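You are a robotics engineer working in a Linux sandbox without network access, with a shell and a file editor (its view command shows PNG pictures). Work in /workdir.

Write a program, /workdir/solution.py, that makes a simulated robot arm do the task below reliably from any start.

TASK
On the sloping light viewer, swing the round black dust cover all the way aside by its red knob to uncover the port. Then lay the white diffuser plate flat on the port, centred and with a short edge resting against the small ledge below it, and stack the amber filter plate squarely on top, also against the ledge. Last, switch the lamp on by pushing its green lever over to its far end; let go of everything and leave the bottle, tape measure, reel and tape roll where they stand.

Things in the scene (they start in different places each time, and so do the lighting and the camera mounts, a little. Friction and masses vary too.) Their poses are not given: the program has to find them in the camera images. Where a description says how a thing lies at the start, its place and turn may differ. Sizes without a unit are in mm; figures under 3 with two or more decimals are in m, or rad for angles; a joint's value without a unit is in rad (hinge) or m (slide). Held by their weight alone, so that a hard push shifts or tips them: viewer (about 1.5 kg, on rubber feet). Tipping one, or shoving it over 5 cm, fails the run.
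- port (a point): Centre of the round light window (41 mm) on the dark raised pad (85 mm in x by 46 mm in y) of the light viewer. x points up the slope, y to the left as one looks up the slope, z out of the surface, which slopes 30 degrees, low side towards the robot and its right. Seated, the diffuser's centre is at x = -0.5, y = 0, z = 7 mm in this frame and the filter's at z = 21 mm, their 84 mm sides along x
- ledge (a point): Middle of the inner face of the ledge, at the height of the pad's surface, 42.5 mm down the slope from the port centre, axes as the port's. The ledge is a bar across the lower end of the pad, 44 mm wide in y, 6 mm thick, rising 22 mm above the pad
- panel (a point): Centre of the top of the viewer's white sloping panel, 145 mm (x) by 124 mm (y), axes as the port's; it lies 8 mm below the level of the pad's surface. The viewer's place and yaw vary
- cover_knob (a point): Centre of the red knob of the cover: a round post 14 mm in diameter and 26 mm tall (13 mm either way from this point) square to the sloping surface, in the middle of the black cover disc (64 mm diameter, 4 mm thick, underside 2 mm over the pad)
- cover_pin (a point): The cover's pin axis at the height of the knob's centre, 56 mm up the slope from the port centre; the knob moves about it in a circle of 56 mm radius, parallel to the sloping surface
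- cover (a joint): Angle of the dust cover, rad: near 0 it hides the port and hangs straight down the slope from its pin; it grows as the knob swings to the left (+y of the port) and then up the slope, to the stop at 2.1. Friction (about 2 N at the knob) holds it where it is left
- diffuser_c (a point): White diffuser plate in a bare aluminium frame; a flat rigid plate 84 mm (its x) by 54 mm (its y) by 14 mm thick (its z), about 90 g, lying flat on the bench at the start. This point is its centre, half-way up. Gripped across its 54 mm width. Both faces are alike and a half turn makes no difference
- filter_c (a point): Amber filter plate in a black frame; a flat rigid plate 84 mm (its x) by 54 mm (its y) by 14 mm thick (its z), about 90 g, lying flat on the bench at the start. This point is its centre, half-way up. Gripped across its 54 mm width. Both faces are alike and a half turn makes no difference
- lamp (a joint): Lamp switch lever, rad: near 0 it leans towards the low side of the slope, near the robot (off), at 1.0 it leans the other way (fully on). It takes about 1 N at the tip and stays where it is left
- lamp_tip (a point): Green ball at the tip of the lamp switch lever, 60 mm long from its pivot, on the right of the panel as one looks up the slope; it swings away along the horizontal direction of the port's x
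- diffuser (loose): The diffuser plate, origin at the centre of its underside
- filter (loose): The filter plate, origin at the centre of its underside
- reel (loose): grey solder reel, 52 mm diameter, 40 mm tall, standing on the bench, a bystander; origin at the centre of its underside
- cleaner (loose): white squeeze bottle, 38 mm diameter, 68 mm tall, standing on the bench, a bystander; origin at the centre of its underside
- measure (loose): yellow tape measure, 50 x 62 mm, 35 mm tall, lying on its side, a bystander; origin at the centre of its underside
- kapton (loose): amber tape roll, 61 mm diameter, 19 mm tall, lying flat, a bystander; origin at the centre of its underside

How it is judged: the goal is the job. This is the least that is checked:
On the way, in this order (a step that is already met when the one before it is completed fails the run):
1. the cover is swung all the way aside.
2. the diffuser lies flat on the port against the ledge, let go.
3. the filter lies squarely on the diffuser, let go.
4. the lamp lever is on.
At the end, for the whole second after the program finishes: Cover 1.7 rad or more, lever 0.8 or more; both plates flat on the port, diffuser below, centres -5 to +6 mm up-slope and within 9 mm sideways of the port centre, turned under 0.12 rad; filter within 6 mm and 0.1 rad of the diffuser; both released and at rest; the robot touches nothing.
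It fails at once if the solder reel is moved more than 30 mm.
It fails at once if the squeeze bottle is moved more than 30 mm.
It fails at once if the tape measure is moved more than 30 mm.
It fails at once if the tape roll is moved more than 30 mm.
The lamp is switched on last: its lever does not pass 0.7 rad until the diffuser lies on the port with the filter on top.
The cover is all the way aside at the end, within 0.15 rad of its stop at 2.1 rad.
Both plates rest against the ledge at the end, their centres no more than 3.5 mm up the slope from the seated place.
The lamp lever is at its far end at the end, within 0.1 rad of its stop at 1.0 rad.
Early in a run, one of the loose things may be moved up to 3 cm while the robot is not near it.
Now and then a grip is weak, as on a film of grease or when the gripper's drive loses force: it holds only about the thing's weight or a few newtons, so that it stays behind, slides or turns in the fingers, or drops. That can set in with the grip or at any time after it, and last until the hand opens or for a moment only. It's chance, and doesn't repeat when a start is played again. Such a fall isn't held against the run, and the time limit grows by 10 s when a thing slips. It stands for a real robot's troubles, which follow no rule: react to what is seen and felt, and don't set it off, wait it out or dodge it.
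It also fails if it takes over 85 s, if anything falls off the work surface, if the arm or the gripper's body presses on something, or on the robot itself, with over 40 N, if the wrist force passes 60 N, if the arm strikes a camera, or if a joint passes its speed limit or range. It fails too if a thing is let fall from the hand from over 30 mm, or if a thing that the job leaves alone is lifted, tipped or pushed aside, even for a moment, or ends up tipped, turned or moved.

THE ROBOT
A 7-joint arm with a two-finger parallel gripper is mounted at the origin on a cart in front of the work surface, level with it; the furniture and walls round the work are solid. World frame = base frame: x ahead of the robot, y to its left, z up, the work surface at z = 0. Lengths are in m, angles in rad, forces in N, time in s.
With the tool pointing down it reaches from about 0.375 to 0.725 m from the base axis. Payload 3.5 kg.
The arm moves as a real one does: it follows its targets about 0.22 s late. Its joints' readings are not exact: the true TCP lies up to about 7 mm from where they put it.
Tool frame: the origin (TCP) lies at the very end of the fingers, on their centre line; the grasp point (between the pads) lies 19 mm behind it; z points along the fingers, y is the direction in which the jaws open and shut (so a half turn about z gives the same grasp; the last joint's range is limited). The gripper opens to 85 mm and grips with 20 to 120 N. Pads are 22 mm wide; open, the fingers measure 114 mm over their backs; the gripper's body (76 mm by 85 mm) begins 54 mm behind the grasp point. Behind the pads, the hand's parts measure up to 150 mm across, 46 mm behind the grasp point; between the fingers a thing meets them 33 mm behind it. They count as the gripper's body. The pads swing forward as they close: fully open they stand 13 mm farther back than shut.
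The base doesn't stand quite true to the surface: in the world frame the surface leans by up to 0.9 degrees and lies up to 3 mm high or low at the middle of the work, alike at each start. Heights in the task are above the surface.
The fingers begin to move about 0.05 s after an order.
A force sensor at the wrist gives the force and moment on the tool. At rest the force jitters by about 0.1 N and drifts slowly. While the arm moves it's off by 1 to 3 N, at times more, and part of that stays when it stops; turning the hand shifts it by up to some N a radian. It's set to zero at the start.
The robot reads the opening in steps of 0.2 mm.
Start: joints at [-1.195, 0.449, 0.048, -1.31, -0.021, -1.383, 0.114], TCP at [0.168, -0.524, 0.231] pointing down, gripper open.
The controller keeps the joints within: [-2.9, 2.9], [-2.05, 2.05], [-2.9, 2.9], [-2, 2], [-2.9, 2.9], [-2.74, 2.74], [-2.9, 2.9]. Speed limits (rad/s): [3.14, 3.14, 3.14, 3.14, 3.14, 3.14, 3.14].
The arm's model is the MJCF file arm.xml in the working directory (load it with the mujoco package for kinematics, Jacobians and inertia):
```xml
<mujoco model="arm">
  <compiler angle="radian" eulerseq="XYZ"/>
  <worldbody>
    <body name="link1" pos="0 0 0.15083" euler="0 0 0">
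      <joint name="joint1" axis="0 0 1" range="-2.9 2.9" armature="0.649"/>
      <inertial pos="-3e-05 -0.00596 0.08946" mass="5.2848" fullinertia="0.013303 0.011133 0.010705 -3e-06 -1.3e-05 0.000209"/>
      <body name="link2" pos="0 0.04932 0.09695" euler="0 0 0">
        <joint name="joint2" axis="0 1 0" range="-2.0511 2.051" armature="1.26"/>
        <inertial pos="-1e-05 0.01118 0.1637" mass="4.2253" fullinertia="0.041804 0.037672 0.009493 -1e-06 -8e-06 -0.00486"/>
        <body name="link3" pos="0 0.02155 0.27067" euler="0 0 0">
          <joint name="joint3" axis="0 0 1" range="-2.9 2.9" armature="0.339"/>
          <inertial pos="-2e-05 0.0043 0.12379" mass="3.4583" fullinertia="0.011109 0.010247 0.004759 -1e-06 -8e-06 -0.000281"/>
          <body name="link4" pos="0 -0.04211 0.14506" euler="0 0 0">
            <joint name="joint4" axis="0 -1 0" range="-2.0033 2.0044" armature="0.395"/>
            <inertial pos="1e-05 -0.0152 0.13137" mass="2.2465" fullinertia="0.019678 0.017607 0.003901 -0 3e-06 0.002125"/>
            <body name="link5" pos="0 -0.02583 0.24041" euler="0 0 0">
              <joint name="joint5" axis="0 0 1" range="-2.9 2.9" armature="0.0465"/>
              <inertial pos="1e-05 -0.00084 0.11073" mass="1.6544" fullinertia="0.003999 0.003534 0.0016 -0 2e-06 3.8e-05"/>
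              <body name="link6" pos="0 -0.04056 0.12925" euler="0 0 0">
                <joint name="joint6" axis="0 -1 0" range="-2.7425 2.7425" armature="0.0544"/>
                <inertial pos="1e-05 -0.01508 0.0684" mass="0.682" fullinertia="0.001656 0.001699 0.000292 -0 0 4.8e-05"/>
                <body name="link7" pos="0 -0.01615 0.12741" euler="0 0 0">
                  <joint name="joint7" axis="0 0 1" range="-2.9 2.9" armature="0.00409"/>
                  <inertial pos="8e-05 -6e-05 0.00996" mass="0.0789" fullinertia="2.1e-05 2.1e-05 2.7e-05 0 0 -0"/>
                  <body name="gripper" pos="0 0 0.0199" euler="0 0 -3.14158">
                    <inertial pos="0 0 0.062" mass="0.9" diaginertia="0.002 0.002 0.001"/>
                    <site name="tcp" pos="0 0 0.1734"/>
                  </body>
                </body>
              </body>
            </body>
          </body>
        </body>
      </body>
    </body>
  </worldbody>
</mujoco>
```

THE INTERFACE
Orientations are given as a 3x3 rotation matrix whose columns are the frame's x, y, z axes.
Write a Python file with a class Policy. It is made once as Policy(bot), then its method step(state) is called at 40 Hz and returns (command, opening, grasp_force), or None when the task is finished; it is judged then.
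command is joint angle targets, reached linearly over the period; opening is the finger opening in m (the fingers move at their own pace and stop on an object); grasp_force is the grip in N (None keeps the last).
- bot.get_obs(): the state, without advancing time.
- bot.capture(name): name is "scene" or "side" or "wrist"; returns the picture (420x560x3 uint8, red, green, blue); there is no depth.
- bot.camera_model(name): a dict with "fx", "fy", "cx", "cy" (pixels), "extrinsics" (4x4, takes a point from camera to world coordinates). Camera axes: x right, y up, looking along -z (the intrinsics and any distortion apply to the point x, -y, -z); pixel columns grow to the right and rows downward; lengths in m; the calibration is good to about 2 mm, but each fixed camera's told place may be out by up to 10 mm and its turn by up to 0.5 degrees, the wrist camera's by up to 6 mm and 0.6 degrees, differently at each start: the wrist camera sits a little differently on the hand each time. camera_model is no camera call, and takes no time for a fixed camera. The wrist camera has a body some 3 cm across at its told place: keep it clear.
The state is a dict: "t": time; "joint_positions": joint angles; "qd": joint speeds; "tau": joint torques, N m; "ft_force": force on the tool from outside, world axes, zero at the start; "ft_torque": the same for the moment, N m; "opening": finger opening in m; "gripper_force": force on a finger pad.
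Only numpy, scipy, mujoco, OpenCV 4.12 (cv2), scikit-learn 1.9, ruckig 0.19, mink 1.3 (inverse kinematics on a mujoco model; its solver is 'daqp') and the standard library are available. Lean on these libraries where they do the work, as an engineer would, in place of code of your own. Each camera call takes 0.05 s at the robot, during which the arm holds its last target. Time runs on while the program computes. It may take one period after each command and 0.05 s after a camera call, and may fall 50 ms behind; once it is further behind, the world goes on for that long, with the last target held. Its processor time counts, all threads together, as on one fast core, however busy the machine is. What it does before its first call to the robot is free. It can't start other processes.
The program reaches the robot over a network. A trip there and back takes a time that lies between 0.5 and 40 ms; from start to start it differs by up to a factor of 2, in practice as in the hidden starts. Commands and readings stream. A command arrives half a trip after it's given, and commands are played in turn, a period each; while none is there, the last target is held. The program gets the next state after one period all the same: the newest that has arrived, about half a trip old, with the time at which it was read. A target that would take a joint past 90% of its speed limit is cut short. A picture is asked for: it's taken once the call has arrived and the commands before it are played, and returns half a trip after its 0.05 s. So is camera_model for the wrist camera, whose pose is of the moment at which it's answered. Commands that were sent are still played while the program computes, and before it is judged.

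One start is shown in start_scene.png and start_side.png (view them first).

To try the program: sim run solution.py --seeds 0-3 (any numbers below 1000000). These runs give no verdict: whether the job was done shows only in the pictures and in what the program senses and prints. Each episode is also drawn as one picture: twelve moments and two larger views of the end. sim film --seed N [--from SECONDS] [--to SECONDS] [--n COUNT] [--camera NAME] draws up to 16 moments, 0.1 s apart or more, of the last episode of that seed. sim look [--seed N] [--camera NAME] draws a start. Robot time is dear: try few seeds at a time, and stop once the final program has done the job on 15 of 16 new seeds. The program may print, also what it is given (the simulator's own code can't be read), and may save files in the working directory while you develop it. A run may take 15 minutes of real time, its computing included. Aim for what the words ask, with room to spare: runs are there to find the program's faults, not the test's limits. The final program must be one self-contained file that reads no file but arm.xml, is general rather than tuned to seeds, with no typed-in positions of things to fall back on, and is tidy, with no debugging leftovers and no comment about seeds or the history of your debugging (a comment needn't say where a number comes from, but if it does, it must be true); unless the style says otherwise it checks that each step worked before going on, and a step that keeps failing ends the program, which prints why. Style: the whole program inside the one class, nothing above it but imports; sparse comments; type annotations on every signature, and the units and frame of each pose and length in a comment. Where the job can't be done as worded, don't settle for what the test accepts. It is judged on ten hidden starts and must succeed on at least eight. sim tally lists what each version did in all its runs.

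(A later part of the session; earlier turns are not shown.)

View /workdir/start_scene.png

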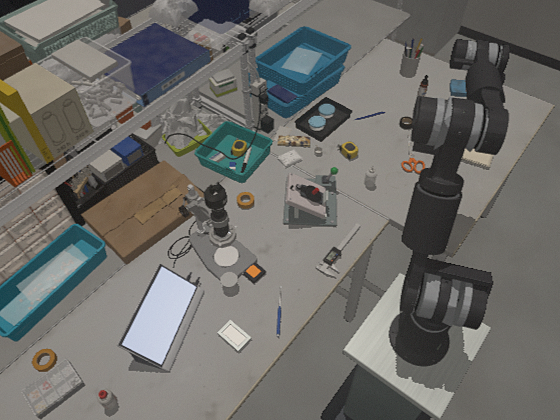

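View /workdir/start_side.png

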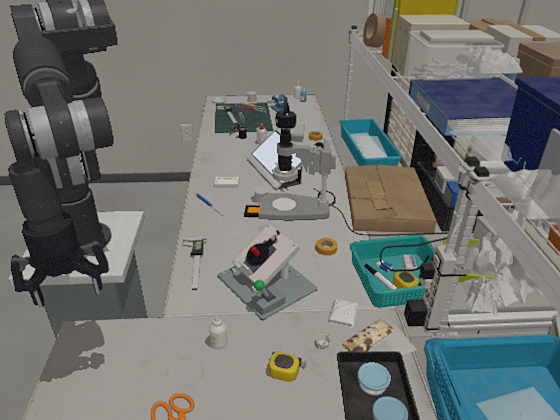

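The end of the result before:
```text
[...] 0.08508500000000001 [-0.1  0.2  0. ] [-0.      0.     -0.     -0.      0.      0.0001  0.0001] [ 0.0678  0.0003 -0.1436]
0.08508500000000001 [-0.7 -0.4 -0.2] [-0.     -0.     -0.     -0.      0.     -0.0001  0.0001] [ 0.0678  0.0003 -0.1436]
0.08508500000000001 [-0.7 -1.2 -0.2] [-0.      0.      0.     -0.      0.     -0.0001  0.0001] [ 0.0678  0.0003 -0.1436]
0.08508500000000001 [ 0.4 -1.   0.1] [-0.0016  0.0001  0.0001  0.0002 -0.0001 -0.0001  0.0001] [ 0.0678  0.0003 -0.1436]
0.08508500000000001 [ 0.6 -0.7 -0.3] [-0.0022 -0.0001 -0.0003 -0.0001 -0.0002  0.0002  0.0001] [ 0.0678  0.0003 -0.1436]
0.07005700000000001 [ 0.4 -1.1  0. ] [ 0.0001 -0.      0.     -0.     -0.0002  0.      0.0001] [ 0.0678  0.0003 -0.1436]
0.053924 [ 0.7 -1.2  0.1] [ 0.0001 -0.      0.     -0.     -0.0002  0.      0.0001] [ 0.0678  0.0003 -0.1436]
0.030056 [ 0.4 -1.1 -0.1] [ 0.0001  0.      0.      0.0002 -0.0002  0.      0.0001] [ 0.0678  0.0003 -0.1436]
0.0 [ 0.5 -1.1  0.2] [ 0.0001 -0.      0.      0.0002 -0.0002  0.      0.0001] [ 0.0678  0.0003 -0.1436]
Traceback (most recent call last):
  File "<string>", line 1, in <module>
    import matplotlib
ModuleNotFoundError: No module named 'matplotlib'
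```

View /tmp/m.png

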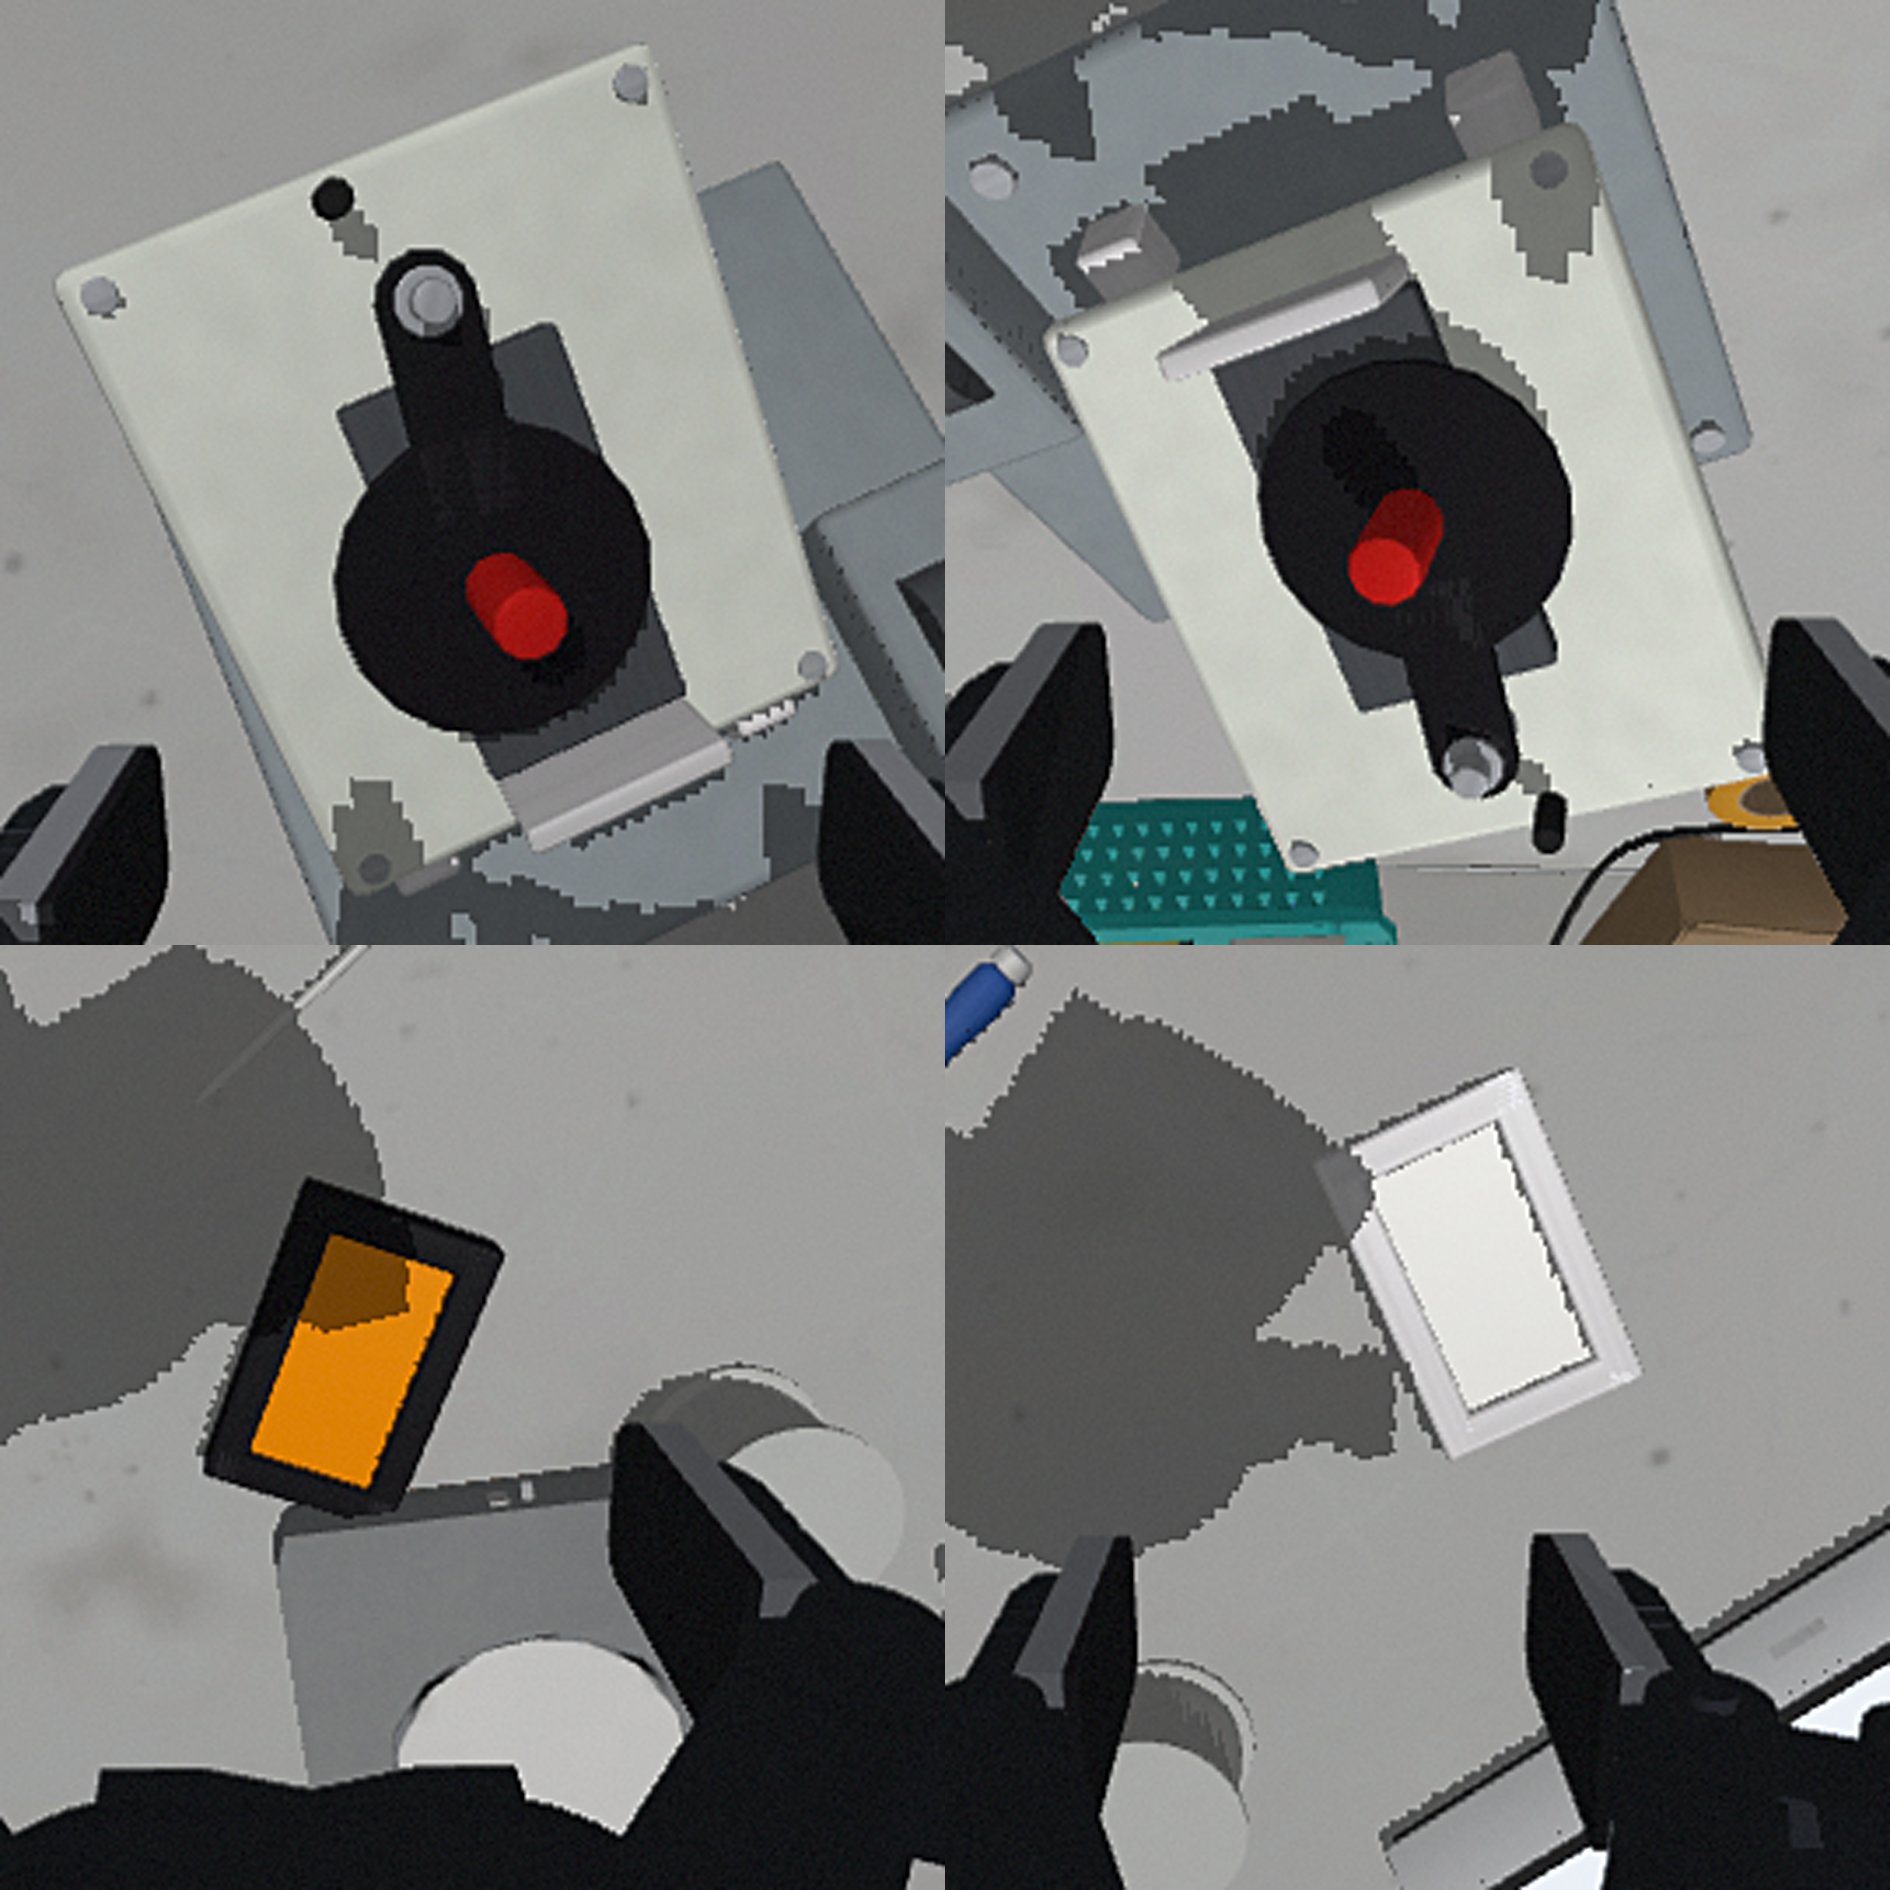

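```bash
cd /workdir; for i in 0 3 4 5; do sim look --seed $i --camera wrist; done; cat > /tmp/z.py <<'E'
import pickle,glob,cv2,numpy as np
np.set_printoptions(precision=3,suppress=True,linewidth=150)
sh,log=pickle.load(open(glob.glob('data/sv_*')[0],'rb'))
t=np.array([s['t'] for s,q in log]);qm=np.array([s['joint_positions'] for s,q in log]);qc=np.array([q for s,q in log])
N=24;A=[];b=[]
for i in range(N,len(t)):
    if t[i]-t[i-N]<N*.025+.01 and t[i]<28:
        for j in range(7): A.append(qc[i-N:i,j][::-1]-qc[i-1,j]);b.append(qm[i,j]-qc[i-1,j])
A=np.array(A)[:,1:];b=np.array(b)
from scipy.optimize import nnls
w,r=nnls(A,b);print(w,w.sum(),r/len(b)**.5)
for i in range(0,75):print(round(t[i],3),qc[i,0].round(4),qm[i,0].round(4),log[i][0]['ft_force'])
ims=[pickle.load(open(f,'rb'))['wrist'][0][...,::-1] for f in sorted(glob.glob('data/p0*'))]+[cv2.imread(f'pics/look_{i}.png') for i in (3,16,17,18,19)]
cv2.imwrite('/tmp/m.png',np.vstack([cv2.resize(i[245:330,120:440],None,fx=3,fy=3,interpolation=cv2.INTER_NEAREST) for i in ims]))
E
python /tmp/z.py
```

View /tmp/m.png

```text
picture: /workdir/pics/look_16.png
picture: /workdir/pics/look_17.png
picture: /workdir/pics/look_18.png
picture: /workdir/pics/look_19.png
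[0.    0.    0.    0.    0.248 0.238 0.    0.    0.    0.    0.215 0.181 0.    0.    0.    0.    0.    0.    0.    0.    0.    0.    0.094] 0.9757883901961683 0.0014367054408956999
0.0 -1.1924 -1.1925 [0. 0. 0.]
0.25 -1.1921 -1.1925 [ 0.002 -0.18  -0.006]
0.275 -1.1911 -1.1925 [0.16  0.018 0.042]
0.3 -1.1891 -1.1925 [-0.11  -0.063 -0.006]
0.325 -1.186 -1.1925 [-0.005  0.104  0.046]
0.35 -1.1813 -1.1925 [0.198 0.196 0.012]
0.375 -1.175 -1.1925 [-0.091 -0.117  0.179]
0.4 -1.1672 -1.1924 [-0.136 -0.03   0.13 ]
0.425 -1.1578 -1.192 [-0.346 -0.154  0.168]
0.45 -1.1469 -1.1914 [ 0.036 -0.317  0.265]
0.475 -1.1344 -1.1903 [ 0.021 -0.389 -0.441]
0.5 -1.1203 -1.1887 [-0.222  0.104  0.267]
0.525 -1.1047 -1.1866 [-0.24  -0.111 -0.113]
0.55 -1.0875 -1.184 [-0.126 -0.393 -0.428]
0.575 -1.0688 -1.1792 [-1.935 -0.154 -0.824]
0.6 -1.0485 -1.1731 [-1.775 -0.675 -0.048]
0.625 -1.0266 -1.1656 [-1.879 -0.278 -0.379]
0.65 -1.0032 -1.1567 [-0.287  0.458  0.2  ]
0.675 -0.9783 -1.1464 [-1.339  0.082  0.352]
0.7 -0.9523 -1.1349 [-1.335 -0.476  0.114]
0.725 -0.9255 -1.1221 [-1.432 -1.367 -0.094]
0.75 -0.8982 -1.1079 [-1.993 -1.222  0.828]
0.775 -0.8707 -1.0923 [-1.889 -0.338  0.823]
0.8 -0.8432 -1.0753 [-1.279 -0.271 -0.405]
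0.825 -0.8157 -1.0569 [-1.537 -0.92   0.213]
0.85 -0.7882 -1.0371 [-0.349 -1.563  0.217]
0.875 -0.7607 -1.0162 [-0.649 -0.618 -0.616]
0.9 -0.7332 -0.9942 [-1.026 -1.067 -0.269]
0.925 -0.7057 -0.9712 [-0.493 -0.772 -1.085]
0.95 -0.6782 -0.9475 [-0.818 -1.309 -0.751]
0.975 -0.6507 -0.923 [-1.415 -0.784 -0.554]
1.0 -0.6232 -0.8979 [ 0.008 -0.141 -0.871]
1.025 -0.5957 -0.8722 [ 1.547  0.455 -0.165]
1.05 -0.5682 -0.8459 [-0.275 -0.293  0.225]
1.075 -0.5407 -0.8191 [-0.387  0.65   0.156]
1.1 -0.5132 -0.7916 [-0.779  0.649 -0.649]
1.125 -0.4857 -0.7637 [-0.3    0.63  -0.182]
1.15 -0.4582 -0.7367 [ 1.386  0.439 -0.174]
1.175 -0.4307 -0.7099 [ 0.1   -0.862 -0.15 ]
1.2 -0.4032 -0.6829 [ 0.686  0.862 -0.619]
1.225 -0.3757 -0.6558 [ 0.149  0.017 -0.141]
1.25 -0.3482 -0.6287 [-0.558  0.025 -0.11 ]
1.275 -0.3207 -0.6014 [-0.79  -0.136 -0.158]
1.3 -0.2932 -0.5741 [-1.409 -0.28  -0.453]
1.325 -0.2657 -0.5468 [-1.124  0.098 -0.538]
1.35 -0.2382 -0.5194 [-0.695  0.796 -1.591]
1.375 -0.2107 -0.4921 [-0.29   1.188 -1.192]
1.4 -0.1832 -0.4647 [-0.22   1.348 -0.73 ]
1.425 -0.1557 -0.4372 [-0.119 -0.329 -1.584]
1.45 -0.1282 -0.4098 [-0.414 -1.129 -0.26 ]
1.475 -0.1007 -0.3823 [-0.266  0.178  0.044]
1.5 -0.0732 -0.3549 [-0.028  0.895 -0.287]
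1.525 -0.0457 -0.3274 [-1.008  0.558  0.128]
1.55 -0.0182 -0.2999 [-0.495  0.596 -0.003]
1.575 0.0093 -0.2725 [-0.815  0.3   -0.318]
1.6 0.0368 -0.245 [-0.354  0.904 -0.005]
1.625 0.0642 -0.2175 [-0.254  0.721  0.823]
1.65 0.0912 -0.19 [-0.158  0.72   0.689]
1.675 0.1175 -0.1625 [-0.679 -0.628 -0.266]
1.7 0.1428 -0.135 [-0.422 -0.082 -0.409]
1.725 0.1668 -0.1076 [ 0.003  0.685 -0.675]
1.75 0.1892 -0.0801 [-0.384  0.674 -0.689]
1.775 0.21 -0.0528 [-0.852  0.983 -0.618]
1.8 0.2294 -0.0256 [-1.091  0.424 -0.589]
1.825 0.2471 0.0012 [-0.454  0.187 -0.1  ]
1.85 0.2633 0.0276 [ 0.144 -0.029 -0.802]
1.875 0.2779 0.0535 [-0.336 -0.029 -0.263]
1.9 0.2909 0.0786 [-0.083 -0.035 -0.356]
1.925 0.3024 0.1028 [ 0.492  0.479 -0.433]
1.95 0.3124 0.1261 [ 0.527  0.179 -0.77 ]
1.975 0.3207 0.1483 [-0.657 -0.536 -0.394]
2.0 0.3275 0.1694 [-0.636 -0.097 -0.195]
2.025 0.3328 0.1893 [-0.255  0.412 -0.834]
2.05 0.3365 0.2078 [ 0.163  0.148 -0.412]
2.075 0.3388 0.2251 [-0.724  0.013 -0.727]
```

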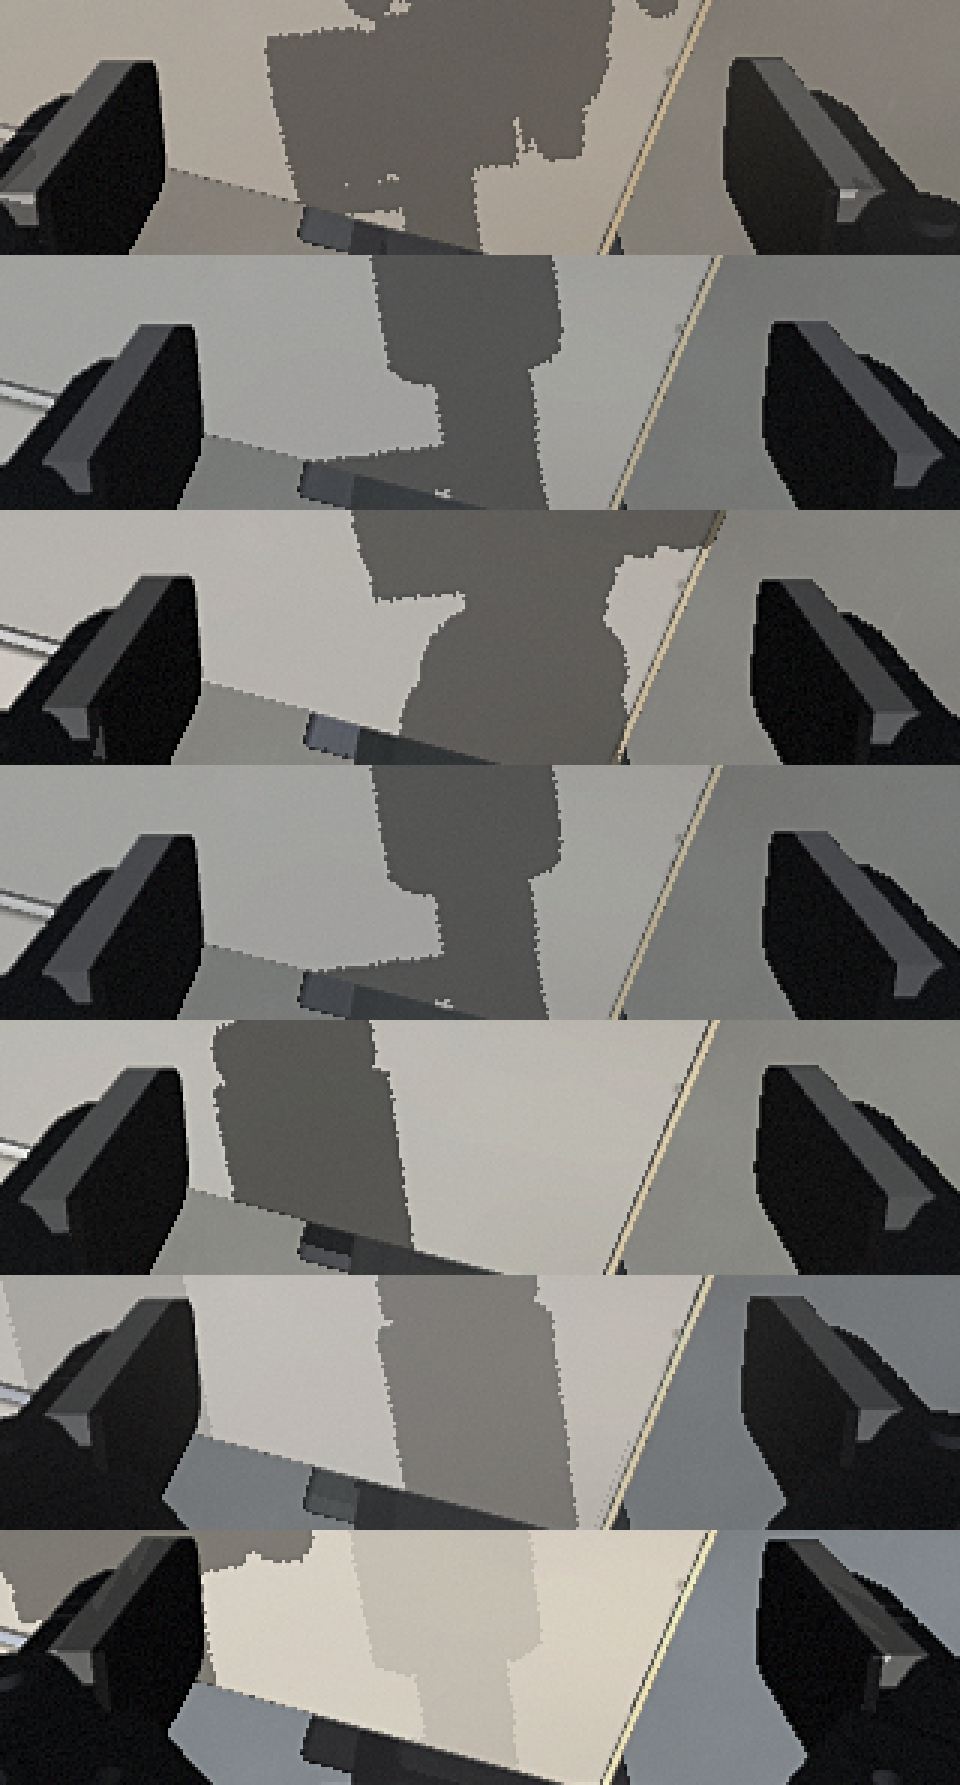

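```bash
cd /workdir; cat > dev/ba.py <<'E'
import sys;sys.path.insert(0,'dev')
from core import *
import glob
from scipy.optimize import least_squares
np.set_printoptions(precision=4,suppress=True,linewidth=150)
sh,log=pickle.load(open(glob.glob('data/sv_*')[0],'rb'));C=Core(None)
M0=np.linalg.inv(C.fk(sh[3]['st']['joint_positions']))@sh[3]['cam']['extrinsics']
def big(im,kind):
    f=im.astype('f4');r,g,b=cv2.split(f)
    m=(r>1.9*np.maximum(g,b)+12) if kind=='red' else (g>1.4*np.maximum(r,b)+6)
    n,l,st,c=cv2.connectedComponentsWithStats(m.astype('u1'));o=[(c[i],st[i,4]) for i in range(1,n) if st[i,4]>200];return o
V=sh[3:13];obs=[]
for s in V:
    o=[]
    for k,p in(('red',[.477,-.143,.094]),('green',[.4766,-.2656,.086])):
        u=proj(s['cam'],np.array(p));o.append(min(big(s['im'],k),key=lambda b:np.linalg.norm(b[0]-u)))
    obs.append(o)
def dT(x): return pose(Rot.from_rotvec(x[3:6]).as_matrix(),x[:3])
def cam(s,x):
    M=M0.copy();M[:3,3]+=x[:3];M[:3,:3]=Rot.from_rotvec(x[3:6]).as_matrix()@M[:3,:3]
    return dict(s['cam'],extrinsics=C.fk(s['st']['joint_positions'])@M)
def res(x,groups):
    r=[]
    for i,(s,o) in enumerate(zip(V,obs)):
        g=groups[i];r.append((proj(cam(s,x),x[6:12].reshape(2,3)+(x[12:15] if g else 0))-np.array([o[0][0],o[1][0]])).ravel())
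    return np.r_[np.concatenate(r),x[:3]/.004*.4,x[3:6]/.006*.4,x[12:]/.003*.4]
for groups in([0]*10,[0]*6+[1]*4):
    S=least_squares(res,np.r_[np.zeros(6),.477,-.143,.094,.4766,-.2656,.086,0,0,0],args=(groups,));x=S.x;print(x);print(S.fun[:40].reshape(-1,4).round(1));print(np.sqrt(np.diag(np.linalg.inv(S.jac.T@S.jac)))*.4)
for s,o in zip(V,obs):
    c=cam(s,x);p=(np.linalg.inv(c['extrinsics'])@np.r_[x[9:12],1])[:3];d=np.linalg.norm(p);cs=-p[2]/d
    print('ball r',np.sqrt(o[1][1]*cs**3/np.pi)/c['fx']*d)
c=dict(sh[3]['cam'],extrinsics=np.linalg.inv(C.fk(sh[3]['st']['joint_positions']))@cam(sh[3],x)['extrinsics'])
print(proj(c,np.array([[.011,-.04255,-.013],[.011,.04255,-.013],[-.011,-.04255,-.013],[-.011,.04255,-.013],[.011,.0501,-.013],[.011,0,0]])))
E
python dev/ba.py
```

```text
[ 0.0048 -0.0039  0.0028 -0.0079 -0.003   0.0063  0.484  -0.1495  0.0961  0.4848 -0.2729  0.0889  0.      0.      0.    ]
[[-0.2 -0.3 -0.2 -0. ]
 [ 0.3 -0.4  0.1 -0.1]
 [-0.3 -0.3  0.1  0.1]
 [ 0.4 -0.3  0.1 -0. ]
 [ 0.2 -0.5  0.3 -0.4]
 [-0.6 -0.1  0.   0.2]
 [ 0.1  0.6 -0.3  0.3]
 [-0.   0.4  0.3 -0.1]
 [-0.2  0.5  0.2  0.2]
 [-0.1  0.   0.1  0. ]]
[0.0007 0.0006 0.001  0.0019 0.0022 0.0049 0.0002 0.0001 0.0004 0.0005 0.0006 0.0005 0.003  0.003  0.003 ]
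[ 0.0047 -0.0043  0.0002 -0.0075 -0.0005 -0.0006  0.4834 -0.1495  0.0974  0.4851 -0.2737  0.0904  0.0006 -0.     -0.0017]
[[-0.3  0.   0.   0.2]
 [ 0.2 -0.3  0.2 -0.1]
 [-0.4  0.1  0.1  0.1]
 [ 0.4  0.   0.   0.1]
 [ 0.2 -0.1  0.2 -0.2]
 [-0.6 -0.  -0.1  0.1]
 [-0.1  0.1 -0.1  0.2]
 [ 0.1 -0.1  0.1 -0.1]
 [ 0.1  0.2  0.   0. ]
 [-0.1 -0.1  0.1 -0.2]]
[0.0008 0.0006 0.0033 0.0018 0.0023 0.0054 0.0017 0.0002 0.003  0.0018 0.0009 0.003  0.0017 0.0002 0.0008]
ball r 0.012904373444751024
ball r 0.012923564964571796
ball r 0.012885961265895389
ball r 0.012916301554980296
ball r 0.012836507014322368
ball r 0.012939008224461776
ball r 0.012781818138882416
ball r 0.01281581644726816
ball r 0.012732509222679773
ball r 0.012734626603211499
[[186.3711 263.2627]
 [374.0011 262.7917]
 [189.83   306.08  ]
 [369.9782 305.4585]
 [390.5729 262.7501]
 [279.6451 251.6343]]
```

```bash
cd /workdir; for i in $(seq 20 49); do sim look --seed $i --camera wrist | tail -1 | cut -d' ' -f2 | xargs -I{} mv {} data/w_$i.png; done; ls data | wc -l
cat >> dev/ba.py <<'E'
S=least_squares(res,np.r_[np.zeros(6),.477,-.143,.094,.4766,-.2656,.086,0,0,0],args=([0]*10,));x=S.x
k=x[6:9];print(x[9:12])
def rect(s,T,w=(-.09,.13),h=(-.16,.09),k=4000):
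    X,Y=np.meshgrid(np.arange(w[1],w[0],-1/k),np.arange(h[1],h[0],-1/k),indexing='ij')
    P=np.stack([X,Y,0*X],-1)@T[:3,:3].T+T[:3,3];uv=proj(cam(s,x),P).astype('f4')
    t=cv2.remap(s['im'],uv[...,0],uv[...,1],cv2.INTER_CUBIC)[...,::-1].copy()
    for a in np.arange(-.15,.15,.01):
        c=(0,0,255) if abs(a)<1e-6 else (255,120,0)
        cv2.line(t,(0,round((w[1]-a)*k)),(2000,round((w[1]-a)*k)),c);cv2.line(t,(round((h[1]-a)*k),0),(round((h[1]-a)*k),2000),c)
    return t
T=tr(*k)@rot('z',.49)@rot('y',-np.pi/6)@tr(0,-.006,-.019)
print(np.linalg.inv(T)@np.r_[x[9:12],1])
cv2.imwrite('/tmp/m.png',np.vstack([np.hstack([rect(sh[i],T@tr(0,0,z)) for i in (4,8)]) for z in (0,-.008)]))
E
python dev/ba.py | tail -2
```

View /tmp/m.png

```text
33
[ 0.4848 -0.2729  0.0889]
[-0.0532 -0.1033  0.0415  1.    ]
```

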